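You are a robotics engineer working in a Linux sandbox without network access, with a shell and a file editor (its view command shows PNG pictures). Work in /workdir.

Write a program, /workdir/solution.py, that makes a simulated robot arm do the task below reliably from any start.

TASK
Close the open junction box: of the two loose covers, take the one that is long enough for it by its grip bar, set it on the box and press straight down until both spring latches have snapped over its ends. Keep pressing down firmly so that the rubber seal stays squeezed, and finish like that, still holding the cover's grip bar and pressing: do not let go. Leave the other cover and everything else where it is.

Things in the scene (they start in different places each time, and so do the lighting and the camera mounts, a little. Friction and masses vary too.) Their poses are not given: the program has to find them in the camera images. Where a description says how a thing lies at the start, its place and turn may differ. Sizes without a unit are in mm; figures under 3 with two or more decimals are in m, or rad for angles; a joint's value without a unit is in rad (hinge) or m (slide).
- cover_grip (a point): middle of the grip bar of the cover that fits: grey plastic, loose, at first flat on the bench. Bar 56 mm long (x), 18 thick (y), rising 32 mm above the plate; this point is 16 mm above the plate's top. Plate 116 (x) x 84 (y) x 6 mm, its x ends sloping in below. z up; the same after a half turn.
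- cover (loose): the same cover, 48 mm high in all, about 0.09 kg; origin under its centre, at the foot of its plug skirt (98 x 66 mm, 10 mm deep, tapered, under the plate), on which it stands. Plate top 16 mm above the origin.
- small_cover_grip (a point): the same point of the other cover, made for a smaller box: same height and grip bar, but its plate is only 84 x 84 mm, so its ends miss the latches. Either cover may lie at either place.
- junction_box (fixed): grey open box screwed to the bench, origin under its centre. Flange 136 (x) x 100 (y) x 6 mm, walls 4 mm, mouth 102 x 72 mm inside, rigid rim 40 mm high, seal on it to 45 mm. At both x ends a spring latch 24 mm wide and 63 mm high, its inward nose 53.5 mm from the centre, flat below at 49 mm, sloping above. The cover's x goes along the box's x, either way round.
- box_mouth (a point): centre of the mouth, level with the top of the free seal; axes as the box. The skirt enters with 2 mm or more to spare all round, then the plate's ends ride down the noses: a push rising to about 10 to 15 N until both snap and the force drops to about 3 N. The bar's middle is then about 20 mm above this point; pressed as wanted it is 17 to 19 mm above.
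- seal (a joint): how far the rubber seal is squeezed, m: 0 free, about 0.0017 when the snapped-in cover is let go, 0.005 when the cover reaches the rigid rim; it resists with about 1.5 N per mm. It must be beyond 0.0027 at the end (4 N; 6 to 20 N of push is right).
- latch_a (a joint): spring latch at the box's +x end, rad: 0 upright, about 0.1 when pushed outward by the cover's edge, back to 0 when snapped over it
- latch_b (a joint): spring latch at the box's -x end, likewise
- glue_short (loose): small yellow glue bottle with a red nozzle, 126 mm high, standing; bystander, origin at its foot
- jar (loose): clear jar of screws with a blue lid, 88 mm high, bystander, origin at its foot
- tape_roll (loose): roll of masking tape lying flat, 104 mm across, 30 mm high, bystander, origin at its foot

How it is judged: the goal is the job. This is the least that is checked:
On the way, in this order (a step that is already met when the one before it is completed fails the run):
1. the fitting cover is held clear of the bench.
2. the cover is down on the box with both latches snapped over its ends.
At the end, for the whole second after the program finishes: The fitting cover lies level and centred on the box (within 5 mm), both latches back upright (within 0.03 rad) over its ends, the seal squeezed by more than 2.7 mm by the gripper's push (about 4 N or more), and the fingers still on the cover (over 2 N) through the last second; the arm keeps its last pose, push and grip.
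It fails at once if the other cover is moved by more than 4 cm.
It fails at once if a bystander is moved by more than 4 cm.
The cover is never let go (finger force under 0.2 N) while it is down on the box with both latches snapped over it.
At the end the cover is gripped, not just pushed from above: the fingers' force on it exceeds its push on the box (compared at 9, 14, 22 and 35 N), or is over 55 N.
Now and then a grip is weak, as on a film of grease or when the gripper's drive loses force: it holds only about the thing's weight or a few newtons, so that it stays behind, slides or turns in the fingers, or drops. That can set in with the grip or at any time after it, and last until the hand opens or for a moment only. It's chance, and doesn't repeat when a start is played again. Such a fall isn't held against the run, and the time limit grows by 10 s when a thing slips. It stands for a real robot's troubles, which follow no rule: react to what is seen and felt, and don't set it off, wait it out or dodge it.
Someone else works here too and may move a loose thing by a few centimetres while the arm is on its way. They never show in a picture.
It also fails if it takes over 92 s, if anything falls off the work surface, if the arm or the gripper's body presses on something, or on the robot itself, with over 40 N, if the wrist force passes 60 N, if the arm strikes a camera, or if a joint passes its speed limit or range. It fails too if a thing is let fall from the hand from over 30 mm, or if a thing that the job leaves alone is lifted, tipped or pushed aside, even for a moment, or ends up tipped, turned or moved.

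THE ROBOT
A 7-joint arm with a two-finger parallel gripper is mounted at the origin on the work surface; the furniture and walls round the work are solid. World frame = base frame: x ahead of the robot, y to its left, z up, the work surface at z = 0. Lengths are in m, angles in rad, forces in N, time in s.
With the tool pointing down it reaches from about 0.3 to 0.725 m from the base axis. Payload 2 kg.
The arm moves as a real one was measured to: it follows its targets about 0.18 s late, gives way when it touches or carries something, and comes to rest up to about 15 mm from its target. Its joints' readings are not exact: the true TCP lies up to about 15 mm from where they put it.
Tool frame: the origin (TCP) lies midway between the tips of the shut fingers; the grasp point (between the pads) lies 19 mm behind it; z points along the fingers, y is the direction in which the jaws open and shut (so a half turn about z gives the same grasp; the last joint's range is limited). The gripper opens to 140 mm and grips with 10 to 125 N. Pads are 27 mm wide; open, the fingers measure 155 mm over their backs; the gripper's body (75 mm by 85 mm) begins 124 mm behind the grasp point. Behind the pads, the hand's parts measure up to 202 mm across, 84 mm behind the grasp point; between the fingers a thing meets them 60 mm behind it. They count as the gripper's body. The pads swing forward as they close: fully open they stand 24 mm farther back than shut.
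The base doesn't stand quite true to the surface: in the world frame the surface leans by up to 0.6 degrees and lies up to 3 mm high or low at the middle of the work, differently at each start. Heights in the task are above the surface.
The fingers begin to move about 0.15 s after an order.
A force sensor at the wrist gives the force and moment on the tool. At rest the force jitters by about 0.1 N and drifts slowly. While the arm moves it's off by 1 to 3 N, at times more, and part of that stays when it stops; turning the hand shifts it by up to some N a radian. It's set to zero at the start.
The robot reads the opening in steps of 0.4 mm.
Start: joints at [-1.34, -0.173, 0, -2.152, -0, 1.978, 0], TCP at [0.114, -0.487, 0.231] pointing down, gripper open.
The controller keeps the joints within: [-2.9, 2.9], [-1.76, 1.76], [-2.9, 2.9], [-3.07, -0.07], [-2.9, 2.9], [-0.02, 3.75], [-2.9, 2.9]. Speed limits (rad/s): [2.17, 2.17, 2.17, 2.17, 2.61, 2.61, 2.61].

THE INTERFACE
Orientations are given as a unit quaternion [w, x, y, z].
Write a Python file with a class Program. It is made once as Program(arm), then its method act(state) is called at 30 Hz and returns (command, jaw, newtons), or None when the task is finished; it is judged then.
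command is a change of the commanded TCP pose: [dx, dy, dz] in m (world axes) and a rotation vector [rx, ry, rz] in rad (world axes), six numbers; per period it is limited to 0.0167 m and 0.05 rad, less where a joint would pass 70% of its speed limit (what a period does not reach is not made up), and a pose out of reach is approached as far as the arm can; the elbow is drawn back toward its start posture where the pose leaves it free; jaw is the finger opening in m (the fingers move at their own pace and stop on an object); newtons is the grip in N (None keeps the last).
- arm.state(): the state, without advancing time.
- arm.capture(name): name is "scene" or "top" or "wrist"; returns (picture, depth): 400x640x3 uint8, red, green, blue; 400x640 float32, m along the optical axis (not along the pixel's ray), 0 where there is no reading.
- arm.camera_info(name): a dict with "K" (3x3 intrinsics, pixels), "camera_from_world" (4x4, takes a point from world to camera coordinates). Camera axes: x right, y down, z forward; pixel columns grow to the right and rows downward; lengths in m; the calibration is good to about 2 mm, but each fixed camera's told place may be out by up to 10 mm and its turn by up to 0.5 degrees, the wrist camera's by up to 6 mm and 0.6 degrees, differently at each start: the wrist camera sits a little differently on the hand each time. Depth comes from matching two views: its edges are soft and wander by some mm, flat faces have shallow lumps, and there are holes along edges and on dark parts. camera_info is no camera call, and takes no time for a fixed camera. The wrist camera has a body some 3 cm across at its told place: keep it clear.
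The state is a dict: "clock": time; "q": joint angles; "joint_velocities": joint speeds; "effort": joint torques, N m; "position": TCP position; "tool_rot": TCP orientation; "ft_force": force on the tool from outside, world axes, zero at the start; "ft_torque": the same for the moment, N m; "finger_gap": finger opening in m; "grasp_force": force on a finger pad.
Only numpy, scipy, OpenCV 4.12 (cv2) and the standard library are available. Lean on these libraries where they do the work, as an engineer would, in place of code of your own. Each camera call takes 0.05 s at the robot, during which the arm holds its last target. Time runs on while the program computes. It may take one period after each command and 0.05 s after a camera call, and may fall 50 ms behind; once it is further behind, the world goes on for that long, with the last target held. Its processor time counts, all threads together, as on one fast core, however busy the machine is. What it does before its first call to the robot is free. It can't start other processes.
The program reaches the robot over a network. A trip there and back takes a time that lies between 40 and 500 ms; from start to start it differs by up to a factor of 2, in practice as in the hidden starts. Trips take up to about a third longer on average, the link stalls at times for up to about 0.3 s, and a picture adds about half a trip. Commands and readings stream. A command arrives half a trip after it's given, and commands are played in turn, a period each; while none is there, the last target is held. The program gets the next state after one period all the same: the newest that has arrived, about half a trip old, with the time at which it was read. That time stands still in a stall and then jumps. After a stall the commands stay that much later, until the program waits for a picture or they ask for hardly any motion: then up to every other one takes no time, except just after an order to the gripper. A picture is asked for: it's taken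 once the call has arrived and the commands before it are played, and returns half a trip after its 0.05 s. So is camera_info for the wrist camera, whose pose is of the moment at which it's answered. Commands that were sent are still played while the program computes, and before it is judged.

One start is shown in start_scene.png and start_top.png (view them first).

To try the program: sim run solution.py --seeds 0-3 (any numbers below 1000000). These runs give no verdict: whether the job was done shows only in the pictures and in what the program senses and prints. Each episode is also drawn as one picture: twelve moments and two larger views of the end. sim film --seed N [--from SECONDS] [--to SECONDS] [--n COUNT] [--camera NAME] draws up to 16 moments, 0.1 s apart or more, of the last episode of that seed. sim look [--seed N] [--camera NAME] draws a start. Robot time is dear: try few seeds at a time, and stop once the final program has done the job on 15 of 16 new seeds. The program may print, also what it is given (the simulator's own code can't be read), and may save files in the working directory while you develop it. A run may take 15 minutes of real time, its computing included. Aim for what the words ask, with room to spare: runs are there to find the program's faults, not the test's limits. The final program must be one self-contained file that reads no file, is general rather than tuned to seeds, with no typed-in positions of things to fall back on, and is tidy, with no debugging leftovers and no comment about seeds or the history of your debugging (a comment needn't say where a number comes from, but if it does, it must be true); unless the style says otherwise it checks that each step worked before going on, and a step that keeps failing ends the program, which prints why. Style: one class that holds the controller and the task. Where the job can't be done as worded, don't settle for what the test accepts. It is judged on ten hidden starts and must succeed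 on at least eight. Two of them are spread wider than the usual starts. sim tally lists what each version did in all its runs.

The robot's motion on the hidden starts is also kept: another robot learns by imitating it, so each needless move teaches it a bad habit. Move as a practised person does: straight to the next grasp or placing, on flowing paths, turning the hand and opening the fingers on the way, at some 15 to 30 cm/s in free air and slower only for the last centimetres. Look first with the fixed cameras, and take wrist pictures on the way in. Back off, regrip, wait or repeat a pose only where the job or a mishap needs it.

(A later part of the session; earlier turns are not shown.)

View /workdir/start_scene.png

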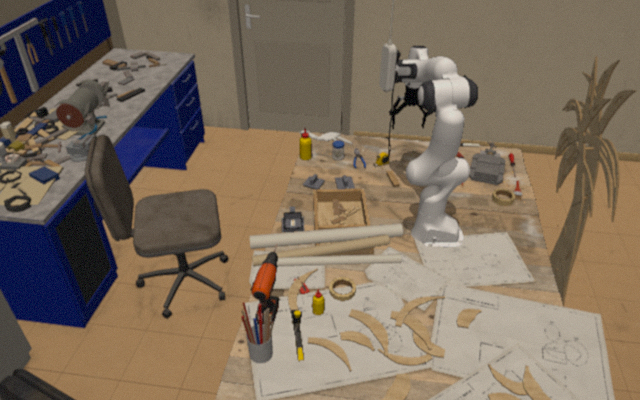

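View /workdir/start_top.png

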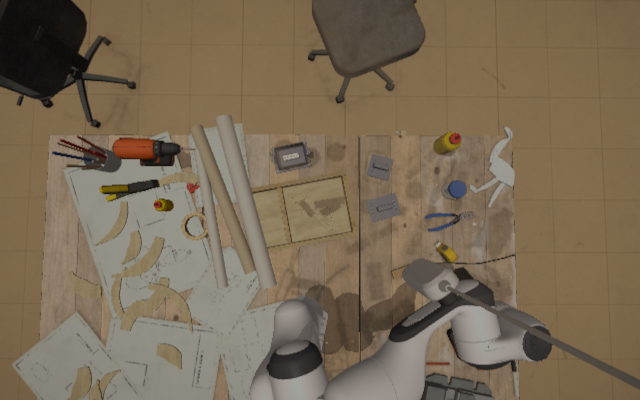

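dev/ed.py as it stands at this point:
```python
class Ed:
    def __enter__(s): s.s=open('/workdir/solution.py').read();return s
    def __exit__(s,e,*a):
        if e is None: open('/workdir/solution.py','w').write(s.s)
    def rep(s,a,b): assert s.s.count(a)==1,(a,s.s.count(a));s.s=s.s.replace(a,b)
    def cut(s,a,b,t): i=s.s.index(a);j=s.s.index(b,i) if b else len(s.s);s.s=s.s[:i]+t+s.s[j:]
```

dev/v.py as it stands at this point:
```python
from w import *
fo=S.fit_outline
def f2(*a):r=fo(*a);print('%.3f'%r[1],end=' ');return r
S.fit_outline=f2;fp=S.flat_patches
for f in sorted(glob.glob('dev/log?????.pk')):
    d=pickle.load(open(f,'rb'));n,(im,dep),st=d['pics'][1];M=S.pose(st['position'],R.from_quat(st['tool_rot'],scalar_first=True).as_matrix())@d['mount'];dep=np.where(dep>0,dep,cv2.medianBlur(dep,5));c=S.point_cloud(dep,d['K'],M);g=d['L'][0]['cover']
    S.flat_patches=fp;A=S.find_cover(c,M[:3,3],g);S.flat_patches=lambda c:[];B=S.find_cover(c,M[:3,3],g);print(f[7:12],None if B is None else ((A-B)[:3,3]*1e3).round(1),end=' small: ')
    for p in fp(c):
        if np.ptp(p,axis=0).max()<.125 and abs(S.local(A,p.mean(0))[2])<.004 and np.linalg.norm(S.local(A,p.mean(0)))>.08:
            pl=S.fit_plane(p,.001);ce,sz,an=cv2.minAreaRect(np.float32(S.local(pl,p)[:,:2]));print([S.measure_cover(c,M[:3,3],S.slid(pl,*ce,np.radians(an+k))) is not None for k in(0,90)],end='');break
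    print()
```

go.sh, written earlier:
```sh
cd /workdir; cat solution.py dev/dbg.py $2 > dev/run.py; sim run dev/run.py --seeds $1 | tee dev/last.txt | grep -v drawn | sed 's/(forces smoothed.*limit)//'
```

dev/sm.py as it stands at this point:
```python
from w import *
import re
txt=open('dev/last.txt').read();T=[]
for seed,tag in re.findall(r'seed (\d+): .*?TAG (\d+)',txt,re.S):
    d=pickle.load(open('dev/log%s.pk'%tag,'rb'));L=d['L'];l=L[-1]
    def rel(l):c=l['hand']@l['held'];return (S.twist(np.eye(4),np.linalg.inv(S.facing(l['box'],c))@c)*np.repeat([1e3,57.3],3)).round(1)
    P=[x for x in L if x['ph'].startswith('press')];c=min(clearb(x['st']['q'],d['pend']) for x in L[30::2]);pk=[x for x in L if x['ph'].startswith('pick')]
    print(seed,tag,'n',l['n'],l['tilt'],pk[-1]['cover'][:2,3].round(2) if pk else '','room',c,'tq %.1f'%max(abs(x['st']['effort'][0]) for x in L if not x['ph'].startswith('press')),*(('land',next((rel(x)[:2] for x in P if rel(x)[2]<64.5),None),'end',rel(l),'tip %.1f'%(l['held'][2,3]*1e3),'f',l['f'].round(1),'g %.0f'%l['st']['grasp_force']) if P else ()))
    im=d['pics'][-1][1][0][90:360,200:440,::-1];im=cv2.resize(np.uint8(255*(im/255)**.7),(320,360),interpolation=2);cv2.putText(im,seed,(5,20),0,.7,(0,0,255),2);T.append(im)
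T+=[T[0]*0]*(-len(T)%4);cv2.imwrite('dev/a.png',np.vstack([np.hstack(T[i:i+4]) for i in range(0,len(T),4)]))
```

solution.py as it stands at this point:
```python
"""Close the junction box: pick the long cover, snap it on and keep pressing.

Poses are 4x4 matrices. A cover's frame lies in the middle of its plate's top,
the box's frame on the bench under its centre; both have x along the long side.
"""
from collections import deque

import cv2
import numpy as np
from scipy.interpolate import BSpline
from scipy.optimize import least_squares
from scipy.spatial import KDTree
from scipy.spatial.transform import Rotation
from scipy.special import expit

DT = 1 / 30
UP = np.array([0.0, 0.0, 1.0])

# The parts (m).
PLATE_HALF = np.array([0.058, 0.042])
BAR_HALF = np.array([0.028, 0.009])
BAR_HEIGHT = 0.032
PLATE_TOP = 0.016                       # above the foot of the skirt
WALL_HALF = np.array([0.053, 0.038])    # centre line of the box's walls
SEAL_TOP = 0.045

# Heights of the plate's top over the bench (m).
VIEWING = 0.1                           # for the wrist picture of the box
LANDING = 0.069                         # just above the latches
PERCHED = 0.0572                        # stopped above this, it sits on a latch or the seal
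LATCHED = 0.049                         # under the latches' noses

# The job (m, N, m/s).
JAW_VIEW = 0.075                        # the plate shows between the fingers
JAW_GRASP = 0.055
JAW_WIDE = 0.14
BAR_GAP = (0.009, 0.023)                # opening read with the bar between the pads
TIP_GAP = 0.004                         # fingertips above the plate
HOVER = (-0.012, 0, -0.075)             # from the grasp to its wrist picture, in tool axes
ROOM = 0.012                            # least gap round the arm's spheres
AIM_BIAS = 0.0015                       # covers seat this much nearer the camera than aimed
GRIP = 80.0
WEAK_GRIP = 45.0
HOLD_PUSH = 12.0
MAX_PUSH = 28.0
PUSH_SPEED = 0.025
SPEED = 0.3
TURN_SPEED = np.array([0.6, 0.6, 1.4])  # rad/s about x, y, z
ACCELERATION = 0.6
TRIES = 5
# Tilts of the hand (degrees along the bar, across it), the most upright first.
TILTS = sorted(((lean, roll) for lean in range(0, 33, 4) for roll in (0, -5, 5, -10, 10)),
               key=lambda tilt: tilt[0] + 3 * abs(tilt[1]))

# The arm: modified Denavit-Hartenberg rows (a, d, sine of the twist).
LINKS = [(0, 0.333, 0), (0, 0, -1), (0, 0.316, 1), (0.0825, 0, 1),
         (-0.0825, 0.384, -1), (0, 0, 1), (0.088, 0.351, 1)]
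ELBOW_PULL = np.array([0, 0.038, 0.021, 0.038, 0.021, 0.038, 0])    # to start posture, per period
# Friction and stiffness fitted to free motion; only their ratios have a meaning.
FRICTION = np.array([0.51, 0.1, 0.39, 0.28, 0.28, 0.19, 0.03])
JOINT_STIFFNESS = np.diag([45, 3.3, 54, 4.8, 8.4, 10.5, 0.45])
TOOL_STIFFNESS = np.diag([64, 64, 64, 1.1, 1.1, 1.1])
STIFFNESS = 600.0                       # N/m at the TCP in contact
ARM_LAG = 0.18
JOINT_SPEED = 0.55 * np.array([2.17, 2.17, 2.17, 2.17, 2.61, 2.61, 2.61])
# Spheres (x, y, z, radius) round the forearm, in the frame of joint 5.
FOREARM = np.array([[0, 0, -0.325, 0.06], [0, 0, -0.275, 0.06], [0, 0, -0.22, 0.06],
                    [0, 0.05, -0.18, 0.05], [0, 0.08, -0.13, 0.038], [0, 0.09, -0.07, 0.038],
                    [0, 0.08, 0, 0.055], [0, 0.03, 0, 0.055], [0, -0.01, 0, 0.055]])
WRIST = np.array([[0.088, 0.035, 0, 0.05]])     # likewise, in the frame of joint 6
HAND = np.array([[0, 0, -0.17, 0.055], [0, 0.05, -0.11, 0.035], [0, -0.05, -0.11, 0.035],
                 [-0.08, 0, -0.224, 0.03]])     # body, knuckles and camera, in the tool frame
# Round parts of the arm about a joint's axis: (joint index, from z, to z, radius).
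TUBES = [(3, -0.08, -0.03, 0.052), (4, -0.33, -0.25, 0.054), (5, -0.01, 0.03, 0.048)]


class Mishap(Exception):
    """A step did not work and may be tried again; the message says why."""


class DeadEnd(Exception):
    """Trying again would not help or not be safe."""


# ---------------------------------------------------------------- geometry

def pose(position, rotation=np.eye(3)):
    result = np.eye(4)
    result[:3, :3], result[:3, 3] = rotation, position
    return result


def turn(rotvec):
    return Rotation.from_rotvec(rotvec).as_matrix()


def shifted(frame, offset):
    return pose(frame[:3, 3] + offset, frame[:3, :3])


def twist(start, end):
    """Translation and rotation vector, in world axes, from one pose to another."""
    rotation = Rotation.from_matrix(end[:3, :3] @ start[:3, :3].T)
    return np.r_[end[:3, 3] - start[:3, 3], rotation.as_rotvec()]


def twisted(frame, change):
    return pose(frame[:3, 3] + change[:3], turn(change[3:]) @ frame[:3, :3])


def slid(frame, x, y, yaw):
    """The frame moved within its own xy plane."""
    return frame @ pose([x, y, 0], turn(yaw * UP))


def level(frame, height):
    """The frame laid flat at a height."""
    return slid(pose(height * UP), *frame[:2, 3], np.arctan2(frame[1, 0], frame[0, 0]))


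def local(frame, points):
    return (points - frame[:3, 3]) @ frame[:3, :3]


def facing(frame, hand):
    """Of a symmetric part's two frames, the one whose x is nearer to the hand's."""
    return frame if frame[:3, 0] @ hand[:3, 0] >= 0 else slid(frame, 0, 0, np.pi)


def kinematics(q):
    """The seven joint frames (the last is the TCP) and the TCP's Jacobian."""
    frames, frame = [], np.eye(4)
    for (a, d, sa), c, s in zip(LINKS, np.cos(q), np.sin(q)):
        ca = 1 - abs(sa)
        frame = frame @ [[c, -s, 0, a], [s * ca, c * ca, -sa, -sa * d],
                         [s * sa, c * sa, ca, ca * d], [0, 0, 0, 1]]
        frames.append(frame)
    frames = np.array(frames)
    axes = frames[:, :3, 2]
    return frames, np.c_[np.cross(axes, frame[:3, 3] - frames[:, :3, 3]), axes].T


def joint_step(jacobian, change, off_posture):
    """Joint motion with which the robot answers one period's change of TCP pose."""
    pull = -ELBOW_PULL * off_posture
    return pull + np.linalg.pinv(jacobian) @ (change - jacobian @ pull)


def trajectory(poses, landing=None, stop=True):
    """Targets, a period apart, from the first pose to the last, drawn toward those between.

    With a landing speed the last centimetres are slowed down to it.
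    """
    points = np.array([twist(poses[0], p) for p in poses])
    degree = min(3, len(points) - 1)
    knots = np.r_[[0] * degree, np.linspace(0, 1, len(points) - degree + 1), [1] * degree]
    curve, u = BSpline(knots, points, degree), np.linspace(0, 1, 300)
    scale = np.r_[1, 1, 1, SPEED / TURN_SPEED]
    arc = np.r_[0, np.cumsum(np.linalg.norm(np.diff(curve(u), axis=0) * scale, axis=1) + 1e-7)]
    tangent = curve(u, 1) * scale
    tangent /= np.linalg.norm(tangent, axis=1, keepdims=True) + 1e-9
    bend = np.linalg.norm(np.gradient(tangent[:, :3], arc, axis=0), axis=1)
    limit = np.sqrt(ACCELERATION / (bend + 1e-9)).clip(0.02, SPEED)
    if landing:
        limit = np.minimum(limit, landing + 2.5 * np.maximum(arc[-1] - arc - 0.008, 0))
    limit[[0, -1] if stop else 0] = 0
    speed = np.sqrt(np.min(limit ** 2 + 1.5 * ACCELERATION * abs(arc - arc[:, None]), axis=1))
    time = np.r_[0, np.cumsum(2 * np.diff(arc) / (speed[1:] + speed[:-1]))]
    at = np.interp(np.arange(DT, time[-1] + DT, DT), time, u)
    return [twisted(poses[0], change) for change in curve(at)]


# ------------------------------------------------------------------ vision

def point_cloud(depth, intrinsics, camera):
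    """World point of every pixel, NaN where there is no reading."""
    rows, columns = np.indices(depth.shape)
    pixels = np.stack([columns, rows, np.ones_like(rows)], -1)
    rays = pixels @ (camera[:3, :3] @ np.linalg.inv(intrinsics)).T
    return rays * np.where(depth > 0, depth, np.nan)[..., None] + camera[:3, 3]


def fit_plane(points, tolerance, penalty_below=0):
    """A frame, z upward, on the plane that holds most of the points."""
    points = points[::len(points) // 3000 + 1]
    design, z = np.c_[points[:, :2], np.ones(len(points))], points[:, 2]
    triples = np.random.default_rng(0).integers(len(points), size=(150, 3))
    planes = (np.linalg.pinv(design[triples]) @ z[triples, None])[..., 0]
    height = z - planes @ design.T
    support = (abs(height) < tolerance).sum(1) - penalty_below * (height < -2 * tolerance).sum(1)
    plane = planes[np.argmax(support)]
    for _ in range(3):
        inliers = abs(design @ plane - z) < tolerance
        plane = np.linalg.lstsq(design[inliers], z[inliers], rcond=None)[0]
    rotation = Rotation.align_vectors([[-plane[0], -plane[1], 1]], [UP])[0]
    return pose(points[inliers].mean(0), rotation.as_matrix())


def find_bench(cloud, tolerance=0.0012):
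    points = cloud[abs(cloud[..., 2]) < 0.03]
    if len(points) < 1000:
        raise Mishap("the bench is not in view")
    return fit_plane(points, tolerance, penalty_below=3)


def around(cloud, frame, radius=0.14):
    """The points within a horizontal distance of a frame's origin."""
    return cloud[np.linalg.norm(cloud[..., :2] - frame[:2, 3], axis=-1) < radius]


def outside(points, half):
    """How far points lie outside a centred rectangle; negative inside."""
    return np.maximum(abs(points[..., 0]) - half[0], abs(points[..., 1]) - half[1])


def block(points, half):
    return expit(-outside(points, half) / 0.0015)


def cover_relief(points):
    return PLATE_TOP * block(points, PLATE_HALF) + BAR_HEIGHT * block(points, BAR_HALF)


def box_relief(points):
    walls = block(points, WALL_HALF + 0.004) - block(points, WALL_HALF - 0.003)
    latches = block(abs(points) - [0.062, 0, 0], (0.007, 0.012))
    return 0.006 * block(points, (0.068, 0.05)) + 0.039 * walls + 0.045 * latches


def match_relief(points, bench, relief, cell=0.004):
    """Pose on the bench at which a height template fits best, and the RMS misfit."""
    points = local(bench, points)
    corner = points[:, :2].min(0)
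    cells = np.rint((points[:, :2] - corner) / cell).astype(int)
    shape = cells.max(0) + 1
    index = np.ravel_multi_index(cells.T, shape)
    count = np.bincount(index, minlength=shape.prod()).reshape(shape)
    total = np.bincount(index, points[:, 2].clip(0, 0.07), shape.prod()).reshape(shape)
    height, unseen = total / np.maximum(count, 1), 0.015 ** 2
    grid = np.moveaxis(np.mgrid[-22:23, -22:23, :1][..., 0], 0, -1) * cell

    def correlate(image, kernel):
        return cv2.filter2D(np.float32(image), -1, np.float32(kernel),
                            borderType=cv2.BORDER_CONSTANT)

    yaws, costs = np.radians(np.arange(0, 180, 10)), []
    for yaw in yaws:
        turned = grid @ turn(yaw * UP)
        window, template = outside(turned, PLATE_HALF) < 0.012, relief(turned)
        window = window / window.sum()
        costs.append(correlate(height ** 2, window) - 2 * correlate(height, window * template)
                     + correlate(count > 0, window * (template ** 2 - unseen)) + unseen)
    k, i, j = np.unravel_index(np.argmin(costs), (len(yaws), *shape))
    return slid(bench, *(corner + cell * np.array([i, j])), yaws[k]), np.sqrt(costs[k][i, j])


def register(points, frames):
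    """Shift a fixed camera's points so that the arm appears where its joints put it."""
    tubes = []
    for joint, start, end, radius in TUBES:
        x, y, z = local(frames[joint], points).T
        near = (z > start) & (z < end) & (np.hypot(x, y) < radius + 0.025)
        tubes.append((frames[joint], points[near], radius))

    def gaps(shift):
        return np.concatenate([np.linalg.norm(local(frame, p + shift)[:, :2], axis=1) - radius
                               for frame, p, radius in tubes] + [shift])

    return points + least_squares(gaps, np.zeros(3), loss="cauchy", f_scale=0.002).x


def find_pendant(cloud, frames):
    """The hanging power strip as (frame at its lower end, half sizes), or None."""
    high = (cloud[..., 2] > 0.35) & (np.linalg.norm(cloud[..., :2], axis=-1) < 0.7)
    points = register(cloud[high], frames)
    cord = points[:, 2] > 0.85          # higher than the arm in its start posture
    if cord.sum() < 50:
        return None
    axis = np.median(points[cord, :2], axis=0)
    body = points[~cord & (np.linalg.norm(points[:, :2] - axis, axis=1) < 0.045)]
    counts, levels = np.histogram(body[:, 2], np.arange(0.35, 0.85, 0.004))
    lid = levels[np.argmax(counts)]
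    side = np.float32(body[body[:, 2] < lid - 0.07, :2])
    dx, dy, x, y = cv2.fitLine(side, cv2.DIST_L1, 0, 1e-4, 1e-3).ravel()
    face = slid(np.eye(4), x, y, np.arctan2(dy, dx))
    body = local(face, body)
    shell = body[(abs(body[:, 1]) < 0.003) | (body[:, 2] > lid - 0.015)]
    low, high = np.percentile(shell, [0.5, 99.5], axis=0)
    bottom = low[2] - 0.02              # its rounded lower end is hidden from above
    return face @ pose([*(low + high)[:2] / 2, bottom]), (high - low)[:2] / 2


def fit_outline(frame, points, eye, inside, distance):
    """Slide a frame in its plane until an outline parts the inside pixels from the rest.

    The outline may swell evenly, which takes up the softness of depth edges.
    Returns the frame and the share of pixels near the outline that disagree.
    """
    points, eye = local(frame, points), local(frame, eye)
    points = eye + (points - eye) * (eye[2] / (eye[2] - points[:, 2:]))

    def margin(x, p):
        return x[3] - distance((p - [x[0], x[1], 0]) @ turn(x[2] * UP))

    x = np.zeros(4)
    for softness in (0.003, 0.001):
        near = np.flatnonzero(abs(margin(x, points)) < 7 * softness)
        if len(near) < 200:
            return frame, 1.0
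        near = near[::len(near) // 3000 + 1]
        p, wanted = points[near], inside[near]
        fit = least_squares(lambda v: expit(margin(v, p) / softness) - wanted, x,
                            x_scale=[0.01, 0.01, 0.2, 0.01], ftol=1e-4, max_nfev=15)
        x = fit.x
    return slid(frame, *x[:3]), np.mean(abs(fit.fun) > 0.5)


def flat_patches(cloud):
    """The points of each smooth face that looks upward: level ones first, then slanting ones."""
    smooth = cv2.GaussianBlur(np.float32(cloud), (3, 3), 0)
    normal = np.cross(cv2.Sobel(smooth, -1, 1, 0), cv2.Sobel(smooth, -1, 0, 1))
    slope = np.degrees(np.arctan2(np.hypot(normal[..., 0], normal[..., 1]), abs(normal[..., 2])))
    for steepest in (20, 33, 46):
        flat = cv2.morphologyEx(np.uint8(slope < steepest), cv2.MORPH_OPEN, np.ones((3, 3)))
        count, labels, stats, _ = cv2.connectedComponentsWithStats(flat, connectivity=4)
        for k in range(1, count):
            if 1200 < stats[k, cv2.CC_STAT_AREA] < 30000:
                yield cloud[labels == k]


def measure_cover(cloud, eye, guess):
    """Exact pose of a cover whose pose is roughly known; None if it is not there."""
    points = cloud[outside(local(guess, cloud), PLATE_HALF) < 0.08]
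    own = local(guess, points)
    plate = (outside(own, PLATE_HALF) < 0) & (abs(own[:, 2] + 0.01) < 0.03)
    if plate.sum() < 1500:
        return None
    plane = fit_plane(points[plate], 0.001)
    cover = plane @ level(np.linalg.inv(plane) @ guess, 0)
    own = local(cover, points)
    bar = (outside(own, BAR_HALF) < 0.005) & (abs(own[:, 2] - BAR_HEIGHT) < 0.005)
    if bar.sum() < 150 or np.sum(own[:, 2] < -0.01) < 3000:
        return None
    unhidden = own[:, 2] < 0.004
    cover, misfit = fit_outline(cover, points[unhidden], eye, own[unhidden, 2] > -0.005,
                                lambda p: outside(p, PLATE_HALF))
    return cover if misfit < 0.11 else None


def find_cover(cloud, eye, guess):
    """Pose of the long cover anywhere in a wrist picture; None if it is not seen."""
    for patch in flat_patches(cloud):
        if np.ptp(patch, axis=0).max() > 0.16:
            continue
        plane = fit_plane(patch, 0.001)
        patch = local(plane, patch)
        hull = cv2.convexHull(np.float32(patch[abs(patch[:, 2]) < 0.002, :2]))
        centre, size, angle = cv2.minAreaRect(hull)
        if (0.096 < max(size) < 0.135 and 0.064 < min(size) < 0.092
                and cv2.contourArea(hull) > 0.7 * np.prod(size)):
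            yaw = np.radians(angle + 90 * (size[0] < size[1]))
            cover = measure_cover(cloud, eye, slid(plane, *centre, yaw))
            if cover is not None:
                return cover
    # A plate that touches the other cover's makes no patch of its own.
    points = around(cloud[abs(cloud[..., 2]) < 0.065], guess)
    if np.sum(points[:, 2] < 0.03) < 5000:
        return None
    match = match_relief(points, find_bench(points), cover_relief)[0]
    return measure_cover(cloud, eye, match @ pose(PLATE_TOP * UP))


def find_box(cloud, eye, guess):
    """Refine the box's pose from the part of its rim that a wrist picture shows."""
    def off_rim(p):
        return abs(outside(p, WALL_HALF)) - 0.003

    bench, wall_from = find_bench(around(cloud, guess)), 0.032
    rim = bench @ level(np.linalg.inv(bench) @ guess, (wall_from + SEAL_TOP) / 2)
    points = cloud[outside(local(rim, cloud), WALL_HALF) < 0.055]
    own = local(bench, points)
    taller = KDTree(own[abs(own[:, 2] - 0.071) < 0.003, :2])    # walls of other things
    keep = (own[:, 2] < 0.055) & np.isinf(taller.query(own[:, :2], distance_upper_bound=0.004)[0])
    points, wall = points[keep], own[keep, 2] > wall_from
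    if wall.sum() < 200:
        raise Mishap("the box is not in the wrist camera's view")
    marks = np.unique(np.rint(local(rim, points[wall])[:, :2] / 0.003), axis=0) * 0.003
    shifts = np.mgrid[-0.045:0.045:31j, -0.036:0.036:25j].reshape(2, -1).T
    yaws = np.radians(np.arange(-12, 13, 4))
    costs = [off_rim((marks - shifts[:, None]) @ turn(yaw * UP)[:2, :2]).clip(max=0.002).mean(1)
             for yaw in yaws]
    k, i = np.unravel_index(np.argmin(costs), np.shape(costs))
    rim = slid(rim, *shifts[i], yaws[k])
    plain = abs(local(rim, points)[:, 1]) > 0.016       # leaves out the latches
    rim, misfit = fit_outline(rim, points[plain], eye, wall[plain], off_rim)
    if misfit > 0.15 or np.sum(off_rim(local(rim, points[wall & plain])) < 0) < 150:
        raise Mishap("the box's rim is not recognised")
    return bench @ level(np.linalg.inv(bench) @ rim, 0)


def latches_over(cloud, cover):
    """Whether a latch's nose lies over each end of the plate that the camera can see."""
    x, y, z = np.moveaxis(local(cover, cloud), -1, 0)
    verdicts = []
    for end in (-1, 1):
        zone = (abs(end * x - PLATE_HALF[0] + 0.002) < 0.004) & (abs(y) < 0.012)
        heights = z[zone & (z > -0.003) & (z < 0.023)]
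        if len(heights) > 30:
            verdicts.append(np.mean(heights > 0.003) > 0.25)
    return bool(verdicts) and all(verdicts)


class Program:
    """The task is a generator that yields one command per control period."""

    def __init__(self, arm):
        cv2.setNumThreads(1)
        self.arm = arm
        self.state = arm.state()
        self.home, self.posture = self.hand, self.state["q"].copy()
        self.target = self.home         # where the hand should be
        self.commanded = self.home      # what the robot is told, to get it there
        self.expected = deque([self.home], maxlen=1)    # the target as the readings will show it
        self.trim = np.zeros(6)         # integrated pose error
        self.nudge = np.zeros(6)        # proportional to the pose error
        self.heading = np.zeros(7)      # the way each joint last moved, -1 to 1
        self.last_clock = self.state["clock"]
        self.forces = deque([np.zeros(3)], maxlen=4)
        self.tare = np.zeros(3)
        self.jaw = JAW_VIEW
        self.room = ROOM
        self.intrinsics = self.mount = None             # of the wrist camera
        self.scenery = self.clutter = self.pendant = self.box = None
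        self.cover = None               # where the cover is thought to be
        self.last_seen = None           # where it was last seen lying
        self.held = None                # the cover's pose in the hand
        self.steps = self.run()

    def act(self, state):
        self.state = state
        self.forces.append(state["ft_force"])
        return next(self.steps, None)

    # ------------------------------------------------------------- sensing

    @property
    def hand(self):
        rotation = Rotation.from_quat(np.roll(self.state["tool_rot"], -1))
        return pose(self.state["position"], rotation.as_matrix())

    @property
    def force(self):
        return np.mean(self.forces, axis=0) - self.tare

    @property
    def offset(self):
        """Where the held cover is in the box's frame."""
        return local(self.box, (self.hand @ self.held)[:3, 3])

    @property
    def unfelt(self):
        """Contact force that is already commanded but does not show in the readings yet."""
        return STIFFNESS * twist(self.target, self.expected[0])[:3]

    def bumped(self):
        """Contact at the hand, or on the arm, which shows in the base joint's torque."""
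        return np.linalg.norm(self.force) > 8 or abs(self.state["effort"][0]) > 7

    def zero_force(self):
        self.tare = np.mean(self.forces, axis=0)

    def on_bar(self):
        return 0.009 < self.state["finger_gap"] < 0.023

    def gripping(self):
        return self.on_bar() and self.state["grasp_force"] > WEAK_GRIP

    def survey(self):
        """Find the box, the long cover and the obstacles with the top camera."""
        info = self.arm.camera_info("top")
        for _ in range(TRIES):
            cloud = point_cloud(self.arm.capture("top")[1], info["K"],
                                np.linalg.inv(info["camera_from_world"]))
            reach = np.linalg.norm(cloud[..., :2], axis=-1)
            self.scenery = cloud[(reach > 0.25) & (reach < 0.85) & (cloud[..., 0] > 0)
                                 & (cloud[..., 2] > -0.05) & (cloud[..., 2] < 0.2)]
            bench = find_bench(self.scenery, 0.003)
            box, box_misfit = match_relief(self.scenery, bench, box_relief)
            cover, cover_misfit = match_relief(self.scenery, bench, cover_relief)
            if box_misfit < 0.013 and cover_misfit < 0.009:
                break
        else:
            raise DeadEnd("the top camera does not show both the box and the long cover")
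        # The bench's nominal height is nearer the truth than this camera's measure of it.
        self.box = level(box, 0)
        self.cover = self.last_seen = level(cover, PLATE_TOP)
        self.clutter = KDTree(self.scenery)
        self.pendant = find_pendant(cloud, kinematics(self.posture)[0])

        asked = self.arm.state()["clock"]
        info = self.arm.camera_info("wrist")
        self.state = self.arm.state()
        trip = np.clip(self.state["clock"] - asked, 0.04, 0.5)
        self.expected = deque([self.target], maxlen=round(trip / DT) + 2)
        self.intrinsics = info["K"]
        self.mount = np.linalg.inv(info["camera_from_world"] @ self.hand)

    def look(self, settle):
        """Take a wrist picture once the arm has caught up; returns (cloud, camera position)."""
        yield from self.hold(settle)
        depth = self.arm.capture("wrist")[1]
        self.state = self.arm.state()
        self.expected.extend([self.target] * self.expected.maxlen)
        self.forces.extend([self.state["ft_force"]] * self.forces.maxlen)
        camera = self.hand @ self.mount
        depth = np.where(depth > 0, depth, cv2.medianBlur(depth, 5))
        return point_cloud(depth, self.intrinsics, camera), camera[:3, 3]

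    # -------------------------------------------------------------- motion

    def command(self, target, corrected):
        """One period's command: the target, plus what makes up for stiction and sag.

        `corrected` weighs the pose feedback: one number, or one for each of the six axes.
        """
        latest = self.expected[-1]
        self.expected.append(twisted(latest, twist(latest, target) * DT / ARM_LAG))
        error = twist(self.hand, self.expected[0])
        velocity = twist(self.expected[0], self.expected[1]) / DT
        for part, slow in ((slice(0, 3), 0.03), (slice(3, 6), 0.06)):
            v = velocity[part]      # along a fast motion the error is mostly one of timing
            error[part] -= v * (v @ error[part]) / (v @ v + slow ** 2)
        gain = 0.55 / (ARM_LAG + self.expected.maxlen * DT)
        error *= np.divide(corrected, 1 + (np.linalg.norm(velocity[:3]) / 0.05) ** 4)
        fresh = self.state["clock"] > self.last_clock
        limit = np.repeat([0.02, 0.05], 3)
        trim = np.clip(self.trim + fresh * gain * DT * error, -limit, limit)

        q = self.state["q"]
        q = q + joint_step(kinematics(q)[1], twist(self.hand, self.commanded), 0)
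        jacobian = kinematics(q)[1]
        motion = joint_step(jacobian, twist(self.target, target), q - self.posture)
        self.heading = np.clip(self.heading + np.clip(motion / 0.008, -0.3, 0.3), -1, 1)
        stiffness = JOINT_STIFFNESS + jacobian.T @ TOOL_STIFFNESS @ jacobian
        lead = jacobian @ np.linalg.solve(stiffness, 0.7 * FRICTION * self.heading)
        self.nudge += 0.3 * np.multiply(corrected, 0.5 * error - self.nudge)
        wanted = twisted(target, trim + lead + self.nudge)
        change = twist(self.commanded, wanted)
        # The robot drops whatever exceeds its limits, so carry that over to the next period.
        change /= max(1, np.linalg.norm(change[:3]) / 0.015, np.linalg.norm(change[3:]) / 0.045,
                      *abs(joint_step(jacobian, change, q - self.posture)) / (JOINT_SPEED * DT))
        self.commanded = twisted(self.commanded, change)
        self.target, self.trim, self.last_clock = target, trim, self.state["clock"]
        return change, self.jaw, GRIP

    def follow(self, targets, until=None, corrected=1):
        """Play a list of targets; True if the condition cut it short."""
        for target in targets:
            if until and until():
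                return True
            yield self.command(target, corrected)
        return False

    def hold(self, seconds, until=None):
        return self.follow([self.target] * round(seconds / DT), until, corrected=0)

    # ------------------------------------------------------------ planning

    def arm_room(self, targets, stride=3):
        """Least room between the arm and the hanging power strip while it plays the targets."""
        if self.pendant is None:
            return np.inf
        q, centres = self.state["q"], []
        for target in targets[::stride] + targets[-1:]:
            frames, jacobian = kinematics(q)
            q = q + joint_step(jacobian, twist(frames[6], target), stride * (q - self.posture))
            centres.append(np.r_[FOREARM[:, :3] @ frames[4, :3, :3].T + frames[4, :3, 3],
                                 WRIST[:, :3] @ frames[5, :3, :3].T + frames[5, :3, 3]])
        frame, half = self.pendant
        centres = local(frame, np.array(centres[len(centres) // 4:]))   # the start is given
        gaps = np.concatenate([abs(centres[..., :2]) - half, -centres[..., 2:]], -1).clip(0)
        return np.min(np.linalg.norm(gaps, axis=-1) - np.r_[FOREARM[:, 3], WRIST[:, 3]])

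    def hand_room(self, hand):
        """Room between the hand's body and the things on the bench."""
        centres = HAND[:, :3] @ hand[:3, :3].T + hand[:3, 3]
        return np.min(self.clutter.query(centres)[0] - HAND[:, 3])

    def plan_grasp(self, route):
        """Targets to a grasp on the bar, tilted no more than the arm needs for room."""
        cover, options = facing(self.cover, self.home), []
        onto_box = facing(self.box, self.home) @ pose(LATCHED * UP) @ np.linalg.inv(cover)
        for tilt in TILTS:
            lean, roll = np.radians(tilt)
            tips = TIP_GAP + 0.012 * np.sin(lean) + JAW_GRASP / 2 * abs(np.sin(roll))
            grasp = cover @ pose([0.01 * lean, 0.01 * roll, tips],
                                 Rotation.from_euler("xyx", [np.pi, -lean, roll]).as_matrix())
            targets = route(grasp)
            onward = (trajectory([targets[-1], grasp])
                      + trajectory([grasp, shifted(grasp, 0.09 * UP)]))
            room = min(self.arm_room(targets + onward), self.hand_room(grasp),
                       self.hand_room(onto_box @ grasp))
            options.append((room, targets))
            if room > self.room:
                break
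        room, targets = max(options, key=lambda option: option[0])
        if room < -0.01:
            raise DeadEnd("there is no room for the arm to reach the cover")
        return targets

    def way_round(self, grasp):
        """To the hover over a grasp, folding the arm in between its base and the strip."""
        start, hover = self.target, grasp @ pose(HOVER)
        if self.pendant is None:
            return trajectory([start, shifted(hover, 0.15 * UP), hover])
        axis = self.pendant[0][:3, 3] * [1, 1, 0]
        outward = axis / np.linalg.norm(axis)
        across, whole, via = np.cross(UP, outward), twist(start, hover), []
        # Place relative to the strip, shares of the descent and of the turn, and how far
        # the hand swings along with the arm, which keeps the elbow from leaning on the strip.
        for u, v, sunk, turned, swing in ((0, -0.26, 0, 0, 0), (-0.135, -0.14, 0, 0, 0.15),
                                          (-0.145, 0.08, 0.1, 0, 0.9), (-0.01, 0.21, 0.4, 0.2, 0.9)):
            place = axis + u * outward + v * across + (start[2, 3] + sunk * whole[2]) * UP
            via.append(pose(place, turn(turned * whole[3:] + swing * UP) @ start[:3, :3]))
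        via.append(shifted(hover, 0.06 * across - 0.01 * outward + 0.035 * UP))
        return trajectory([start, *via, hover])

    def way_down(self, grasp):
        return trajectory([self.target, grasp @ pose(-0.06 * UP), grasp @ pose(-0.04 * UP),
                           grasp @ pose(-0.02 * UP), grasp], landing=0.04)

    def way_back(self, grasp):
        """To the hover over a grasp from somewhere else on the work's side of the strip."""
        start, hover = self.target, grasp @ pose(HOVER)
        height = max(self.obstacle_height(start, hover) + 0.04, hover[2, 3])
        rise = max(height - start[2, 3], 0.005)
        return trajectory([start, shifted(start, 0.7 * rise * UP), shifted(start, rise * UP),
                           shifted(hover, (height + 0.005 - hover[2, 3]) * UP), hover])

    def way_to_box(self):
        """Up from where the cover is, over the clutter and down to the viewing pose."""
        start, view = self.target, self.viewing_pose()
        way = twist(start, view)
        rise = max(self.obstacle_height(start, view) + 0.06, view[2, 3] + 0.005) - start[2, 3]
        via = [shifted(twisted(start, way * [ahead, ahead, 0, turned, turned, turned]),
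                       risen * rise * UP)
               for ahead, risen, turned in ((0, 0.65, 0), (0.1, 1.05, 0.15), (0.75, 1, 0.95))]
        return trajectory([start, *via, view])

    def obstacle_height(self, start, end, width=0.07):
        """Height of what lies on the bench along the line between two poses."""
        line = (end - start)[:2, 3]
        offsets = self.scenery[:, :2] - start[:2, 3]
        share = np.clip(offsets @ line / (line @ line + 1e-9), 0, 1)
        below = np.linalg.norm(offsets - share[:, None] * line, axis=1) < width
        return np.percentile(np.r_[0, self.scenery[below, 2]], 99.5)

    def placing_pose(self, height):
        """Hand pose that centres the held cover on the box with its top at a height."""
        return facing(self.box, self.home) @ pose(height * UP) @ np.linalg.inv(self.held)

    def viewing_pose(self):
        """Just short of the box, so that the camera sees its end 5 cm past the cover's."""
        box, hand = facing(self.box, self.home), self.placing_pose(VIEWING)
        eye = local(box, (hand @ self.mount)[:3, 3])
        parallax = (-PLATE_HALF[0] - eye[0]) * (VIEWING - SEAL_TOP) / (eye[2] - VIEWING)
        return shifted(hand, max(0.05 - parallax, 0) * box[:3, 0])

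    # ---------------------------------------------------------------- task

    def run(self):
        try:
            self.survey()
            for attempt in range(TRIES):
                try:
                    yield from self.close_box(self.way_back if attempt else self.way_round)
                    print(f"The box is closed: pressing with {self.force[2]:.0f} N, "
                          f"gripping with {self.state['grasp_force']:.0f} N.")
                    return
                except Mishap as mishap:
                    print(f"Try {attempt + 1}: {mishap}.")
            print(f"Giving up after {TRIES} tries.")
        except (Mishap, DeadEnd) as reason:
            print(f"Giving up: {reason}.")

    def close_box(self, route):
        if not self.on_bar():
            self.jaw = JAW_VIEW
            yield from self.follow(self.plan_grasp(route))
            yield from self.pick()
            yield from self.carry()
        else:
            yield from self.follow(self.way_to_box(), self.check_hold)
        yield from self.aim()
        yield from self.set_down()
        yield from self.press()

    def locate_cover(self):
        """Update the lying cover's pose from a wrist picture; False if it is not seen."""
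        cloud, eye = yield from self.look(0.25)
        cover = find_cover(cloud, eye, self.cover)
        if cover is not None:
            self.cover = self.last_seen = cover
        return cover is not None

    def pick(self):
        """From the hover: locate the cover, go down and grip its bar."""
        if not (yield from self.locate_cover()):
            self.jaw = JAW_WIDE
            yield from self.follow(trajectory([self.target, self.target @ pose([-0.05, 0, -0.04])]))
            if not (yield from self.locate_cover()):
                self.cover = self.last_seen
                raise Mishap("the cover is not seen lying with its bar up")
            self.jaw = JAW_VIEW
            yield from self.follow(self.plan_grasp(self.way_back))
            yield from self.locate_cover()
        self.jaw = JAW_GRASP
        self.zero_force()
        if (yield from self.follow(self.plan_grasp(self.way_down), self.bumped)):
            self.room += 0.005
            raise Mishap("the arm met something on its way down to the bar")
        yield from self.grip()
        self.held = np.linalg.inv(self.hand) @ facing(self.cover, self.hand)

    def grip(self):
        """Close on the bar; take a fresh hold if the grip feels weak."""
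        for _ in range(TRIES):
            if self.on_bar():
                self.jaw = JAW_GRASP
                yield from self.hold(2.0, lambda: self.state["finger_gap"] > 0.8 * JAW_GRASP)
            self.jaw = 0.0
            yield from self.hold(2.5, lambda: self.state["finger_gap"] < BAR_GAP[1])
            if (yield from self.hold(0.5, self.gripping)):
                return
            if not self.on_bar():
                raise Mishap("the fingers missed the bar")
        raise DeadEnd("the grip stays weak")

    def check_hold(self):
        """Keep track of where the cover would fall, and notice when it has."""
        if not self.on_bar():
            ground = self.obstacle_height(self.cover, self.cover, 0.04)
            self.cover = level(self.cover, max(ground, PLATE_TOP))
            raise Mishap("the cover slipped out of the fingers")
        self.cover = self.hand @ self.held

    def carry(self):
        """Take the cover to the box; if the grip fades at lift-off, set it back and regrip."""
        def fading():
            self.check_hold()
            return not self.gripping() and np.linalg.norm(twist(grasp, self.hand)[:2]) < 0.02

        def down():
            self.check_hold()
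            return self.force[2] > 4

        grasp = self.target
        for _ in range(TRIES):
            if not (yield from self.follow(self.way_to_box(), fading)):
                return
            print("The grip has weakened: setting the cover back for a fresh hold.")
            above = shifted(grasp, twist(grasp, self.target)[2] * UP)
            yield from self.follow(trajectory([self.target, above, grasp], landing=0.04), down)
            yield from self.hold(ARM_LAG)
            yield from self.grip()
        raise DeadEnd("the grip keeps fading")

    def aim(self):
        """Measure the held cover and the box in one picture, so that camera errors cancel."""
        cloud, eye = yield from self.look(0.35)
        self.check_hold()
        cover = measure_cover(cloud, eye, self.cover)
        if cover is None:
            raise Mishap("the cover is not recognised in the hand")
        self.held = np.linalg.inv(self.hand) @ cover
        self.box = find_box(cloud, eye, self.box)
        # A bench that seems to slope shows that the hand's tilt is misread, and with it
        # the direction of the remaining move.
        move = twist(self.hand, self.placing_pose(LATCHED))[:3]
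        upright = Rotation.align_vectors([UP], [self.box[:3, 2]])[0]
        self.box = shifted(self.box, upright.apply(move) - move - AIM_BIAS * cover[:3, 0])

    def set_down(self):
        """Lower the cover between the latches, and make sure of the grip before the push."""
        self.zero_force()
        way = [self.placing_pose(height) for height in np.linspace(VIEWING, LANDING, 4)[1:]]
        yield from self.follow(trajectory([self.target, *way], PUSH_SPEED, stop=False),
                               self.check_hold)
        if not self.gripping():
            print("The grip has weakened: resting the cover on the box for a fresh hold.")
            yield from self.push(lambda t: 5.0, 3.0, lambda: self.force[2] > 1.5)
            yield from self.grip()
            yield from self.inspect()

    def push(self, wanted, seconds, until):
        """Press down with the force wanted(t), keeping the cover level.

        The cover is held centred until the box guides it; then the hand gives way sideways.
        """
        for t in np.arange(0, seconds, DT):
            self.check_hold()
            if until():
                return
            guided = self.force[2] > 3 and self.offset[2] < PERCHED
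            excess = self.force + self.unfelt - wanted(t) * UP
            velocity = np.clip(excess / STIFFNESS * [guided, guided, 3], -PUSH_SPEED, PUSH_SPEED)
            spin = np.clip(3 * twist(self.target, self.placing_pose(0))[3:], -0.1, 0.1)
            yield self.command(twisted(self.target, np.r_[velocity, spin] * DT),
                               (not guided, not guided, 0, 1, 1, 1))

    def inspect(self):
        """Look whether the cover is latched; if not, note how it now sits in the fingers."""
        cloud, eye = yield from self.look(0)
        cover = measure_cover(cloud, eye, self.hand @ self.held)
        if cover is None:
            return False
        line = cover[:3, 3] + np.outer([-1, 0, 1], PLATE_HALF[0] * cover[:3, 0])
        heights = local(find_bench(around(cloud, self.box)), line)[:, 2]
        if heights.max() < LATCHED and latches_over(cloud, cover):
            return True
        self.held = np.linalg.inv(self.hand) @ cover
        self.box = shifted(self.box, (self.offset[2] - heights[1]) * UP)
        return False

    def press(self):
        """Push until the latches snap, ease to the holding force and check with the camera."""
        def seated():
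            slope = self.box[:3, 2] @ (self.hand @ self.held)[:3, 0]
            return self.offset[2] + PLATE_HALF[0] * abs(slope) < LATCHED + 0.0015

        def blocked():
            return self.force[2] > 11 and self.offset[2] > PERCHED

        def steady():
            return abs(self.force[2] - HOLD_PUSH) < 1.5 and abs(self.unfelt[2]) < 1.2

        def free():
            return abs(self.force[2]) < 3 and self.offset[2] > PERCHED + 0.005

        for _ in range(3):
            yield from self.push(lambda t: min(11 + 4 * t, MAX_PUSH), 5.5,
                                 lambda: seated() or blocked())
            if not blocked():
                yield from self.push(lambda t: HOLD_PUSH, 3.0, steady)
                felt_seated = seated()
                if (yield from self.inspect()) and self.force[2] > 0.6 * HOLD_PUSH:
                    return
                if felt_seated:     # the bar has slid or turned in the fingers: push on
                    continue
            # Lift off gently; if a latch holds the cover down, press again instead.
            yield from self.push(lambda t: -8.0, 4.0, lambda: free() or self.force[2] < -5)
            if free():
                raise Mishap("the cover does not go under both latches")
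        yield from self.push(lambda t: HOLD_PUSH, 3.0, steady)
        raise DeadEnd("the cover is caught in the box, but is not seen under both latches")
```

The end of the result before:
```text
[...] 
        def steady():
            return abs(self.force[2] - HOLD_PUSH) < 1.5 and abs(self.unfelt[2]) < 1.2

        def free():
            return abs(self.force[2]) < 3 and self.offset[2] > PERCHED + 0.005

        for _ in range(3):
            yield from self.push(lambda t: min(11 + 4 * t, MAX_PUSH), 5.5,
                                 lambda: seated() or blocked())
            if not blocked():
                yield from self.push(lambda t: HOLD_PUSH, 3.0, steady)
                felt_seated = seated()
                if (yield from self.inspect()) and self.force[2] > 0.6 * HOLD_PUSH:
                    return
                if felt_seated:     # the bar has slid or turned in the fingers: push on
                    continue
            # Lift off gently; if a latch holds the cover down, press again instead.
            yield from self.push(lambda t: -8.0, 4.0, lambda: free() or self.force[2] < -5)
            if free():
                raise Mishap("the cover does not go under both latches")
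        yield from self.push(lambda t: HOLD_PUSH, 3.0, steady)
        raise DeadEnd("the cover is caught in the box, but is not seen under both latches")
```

```bash
cd /workdir/dev; python3 - <<'E'
from ed import *
with Ed() as e:
    e.rep("    return cover if misfit < 0.11 else None\n",'''    # With one end hidden the short cover fits the outline too, but its bar is then off centre.
    x, y, z = local(cover, points).T
    along = abs(x[(abs(x) < PLATE_HALF[0]) & (abs(y) < 0.006) & (abs(z - BAR_HEIGHT) < 0.003)])
    centred = np.sum(along > BAR_HALF[0] + 0.005) < 0.08 * len(along)
    return cover if misfit < 0.11 and centred else None
''')
    e.rep("np.min(self.clutter.query(centres)[0] - HAND[:, 3])","np.min(distances - HAND[:, 3])")
    e.rep("        return np.min(distances - HAND","        distances = self.clutter.query(centres, k=4)[0][:, -1]      # skips stray readings\n        return np.min(distances - HAND")
    e.rep("ROOM = 0.012","ROOM = 0.014");e.rep("HOLD_PUSH = 12.0","HOLD_PUSH = 11.5")
    e.rep("LATCHED = 0.049 ","LOOSE = 0.054                           # above this the latches have not both snapped\nLATCHED = 0.049 ")
    e.rep('"""Lower the cover between the latches, and make sure of the grip before the push."""','"""Bring the cover in between the latches, arriving at the speed of the push."""')
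    e.cut('''        if not self.gripping():
            print("The grip has weakened: resting''',"\n    def push(","")
    e.rep("    def inspect(",'''    def settle_at(self, newtons):
        """Push with a constant force until it is felt and no correction is under way."""
        def steady():
            heights = [target[2, 3] for target in (self.target, *self.expected)]
            return abs(self.force[2] - newtons) < 1.2 and STIFFNESS * np.ptp(heights) < 1.2

        return self.push(lambda t: newtons, 3.5, steady)

    def inspect(''')
    e.cut("        def steady():\n            return abs(self.force[2] - HOLD","        def free",'''        def fading():
            return not self.gripping() and self.offset[2] > LOOSE

''')
    e.cut("        for _ in range(3):\n            yield from self.push(lambda t: min","                felt_seated =",'''        for _ in range(TRIES):
            yield from self.push(lambda t: min(11 + 4 * t, MAX_PUSH), 5.5,
                                 lambda: seated() or blocked() or fading())
            if fading():
                print("The grip has weakened: resting the cover on the box for a fresh hold.")
                yield from self.settle_at(2.0)
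                if not (yield from self.inspect()) and fading():
                    yield from self.grip()
                    yield from self.inspect()
                continue
            if not blocked():
                yield from self.settle_at(HOLD_PUSH)
''')
    e.rep("self.push(lambda t: HOLD_PUSH, 3.0, steady)","self.settle_at(HOLD_PUSH)")
    e.rep('return self.on_bar() and self.state["grasp_force"] > WEAK_GRIP','return self.on_bar() and max(self.grips) > WEAK_GRIP')
    e.rep('        self.forces.append(state["ft_force"])\n','        self.forces.append(state["ft_force"])\n        self.grips.append(state["grasp_force"])\n')
    e.rep("        self.tare = np.zeros(3)\n","        self.grips = deque([0.0], maxlen=3)\n        self.tare = np.zeros(3)\n")
    e.cut("        for u, v, sunk, turned, swing in","            place = axis",'''        corners = [(0, -0.26, 0, 0, 0), (-0.135, -0.14, 0, 0, 0.15),
                   (-0.145, 0.08, 0.1, 0, 0.9), (-0.01, 0.21, 0.4, 0.2, 0.9)]
        for u, v, sunk, turned, swing in corners:
''')
    e.rep("    With a landing speed the last centimetres are slowed down to it.\n","    With a landing speed the last centimetres are slowed down to it; without `stop`\n    the motion ends at that speed.\n")
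E
cat > inj.py <<'E'
class Program(Program):
    k=0;done=False
    def act(s,st):
        mode,phase,n={'22287':('weak','carry',45),'68549':('weak','press',25),'34362':('weak','press',50),'01181':('weak','aim',3),'66118':('off','set_down',1),'80981':('drop','carry',50)}[s.tag]
        weak=mode=='weak' and s.k>=n and not s.done
        if mode=='off' and not s.done:
            s.done=True;f=s.aim
            def aim():
                yield from f();s.box=shifted(s.box,[.006,0,0]);s.aim=f
            s.aim=aim
        r=super().act(st)
        if r is None:return r
        if phase in s.L[-1]['ph'] or s.k:s.k+=1
        if weak:
            s.done=r[1]>0
            if not s.done:return r[0],.0165,10.
        return r
E
cd ..; python3 dev/v.py | grep -c -E "True|None"; awk 'length>100' solution.py; sed -i "s/'tq %.1f'%max(abs(x\['st'\]\['effort'\]\[0\]) for x in L if not x\['ph'\].startswith('press'))/'tq %.1f'%max(abs(x['st']['effort'][0]) for x in L if x['held'] is None)/" dev/sm.py; sh dev/go.sh 0-5 dev/inj.py; python3 dev/sm.py
```

View /workdir/dev/a.png

```text
0
seed 0: ran (20.77 s, 0.62 s of it while the program computed)
  peaks : {'wrist_N': 21.01, 'joint_speed': 0.51}
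  printed:
    TAG 22287
    The grip has weakened: resting the cover on the box for a fresh hold.
    The box is closed: pressing with 12 N, gripping with 81 N.
seed 1: ran (17.97 s, 0.63 s of it while the program computed)
  peaks : {'wrist_N': 18.37, 'joint_speed': 0.52}
  printed:
    TAG 68549
    The grip has weakened: resting the cover on the box for a fresh hold.
    The box is closed: pressing with 13 N, gripping with 81 N.
seed 2: ran (21.87 s, 0.87 s of it while the program computed)
  peaks : {'wrist_N': 17.64, 'joint_speed': 0.55}; upsets: ['cover was moved 19 mm at 4.7 s']
  printed:
    TAG 01181
    The grip has weakened: resting the cover on the box for a fresh hold.
    The box is closed: pressing with 11 N, gripping with 81 N.
seed 3: ran (16.44 s, 0.64 s of it while the program computed)
  peaks : {'wrist_N': 18.17, 'joint_speed': 0.5}; upsets: ['cover was moved 25 mm at 4.0 s']
  printed:
    TAG 34362
    The box is closed: pressing with 11 N, gripping with 29 N.
seed 4: ran (30.16 s, 0.88 s of it while the program computed)
  peaks : {'wrist_N': 26.16, 'joint_speed': 0.51}
  printed:
    TAG 66118
    Try 1: the cover does not go under both latches.
    The box is closed: pressing with 11 N, gripping with 82 N.
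seed 5: ran (28.5 s, 0.65 s of it while the program computed)
  peaks : {'wrist_N': 26.17, 'joint_speed': 0.47}
  printed:
    TAG 80981
    The box is closed: pressing with 11 N, gripping with 86 N.
6 run
0 22287 n 7 1 [ 0.57 -0.26] room (0.029, 11) tq 2.1 land [0.4 0.2] end [-1.9  1.7 46.2  0.3  0.2  0.2] tip 8.2 f [ 0.3 -0.1 11.8] g 81
1 68549 n 7 3 [ 0.6  -0.33] room (0.011, 5) tq 2.3 land [ 0.5 -0.8] end [-1.5  2.5 45.7  0.3 -0.   0. ] tip 14.5 f [-0.6  0.2 13.1] g 81
2 01181 n 7 20 [ 0.48 -0.39] room (0.017, 5) tq 2.0 land [ 0.5 -0.5] end [-1.9  1.8 45.9  0.1  0.1  0. ] tip 13.7 f [ 0.7  0.1 10.6] g 81
3 34362 n 9 0 [ 0.56 -0.29] room (0.022, 5) tq 2.2 land [ 1.7 -2.8] end [-1.7  3.4 45.8  0.5 -0.2 -0.1] tip 7.1 f [-0.3  0.7 11.3] g 29
4 66118 n 10 8 [ 0.52 -0.31] room (0.022, 5) tq 2.3 land [2.  1.5] end [-0.5  0.7 45.8  0.4  0.   0.1] tip 9.4 f [-0.3  0.5 11.5] g 82
5 80981 n 9 6 [ 0.37 -0.32] room (0.018, 7) tq 2.1 land [-1.5  1.7] end [-1.7 -3.5 46.4  0.2 -0.1 -0.1] tip 12.1 f [ 2.2  0.5 11.3] g 86
```

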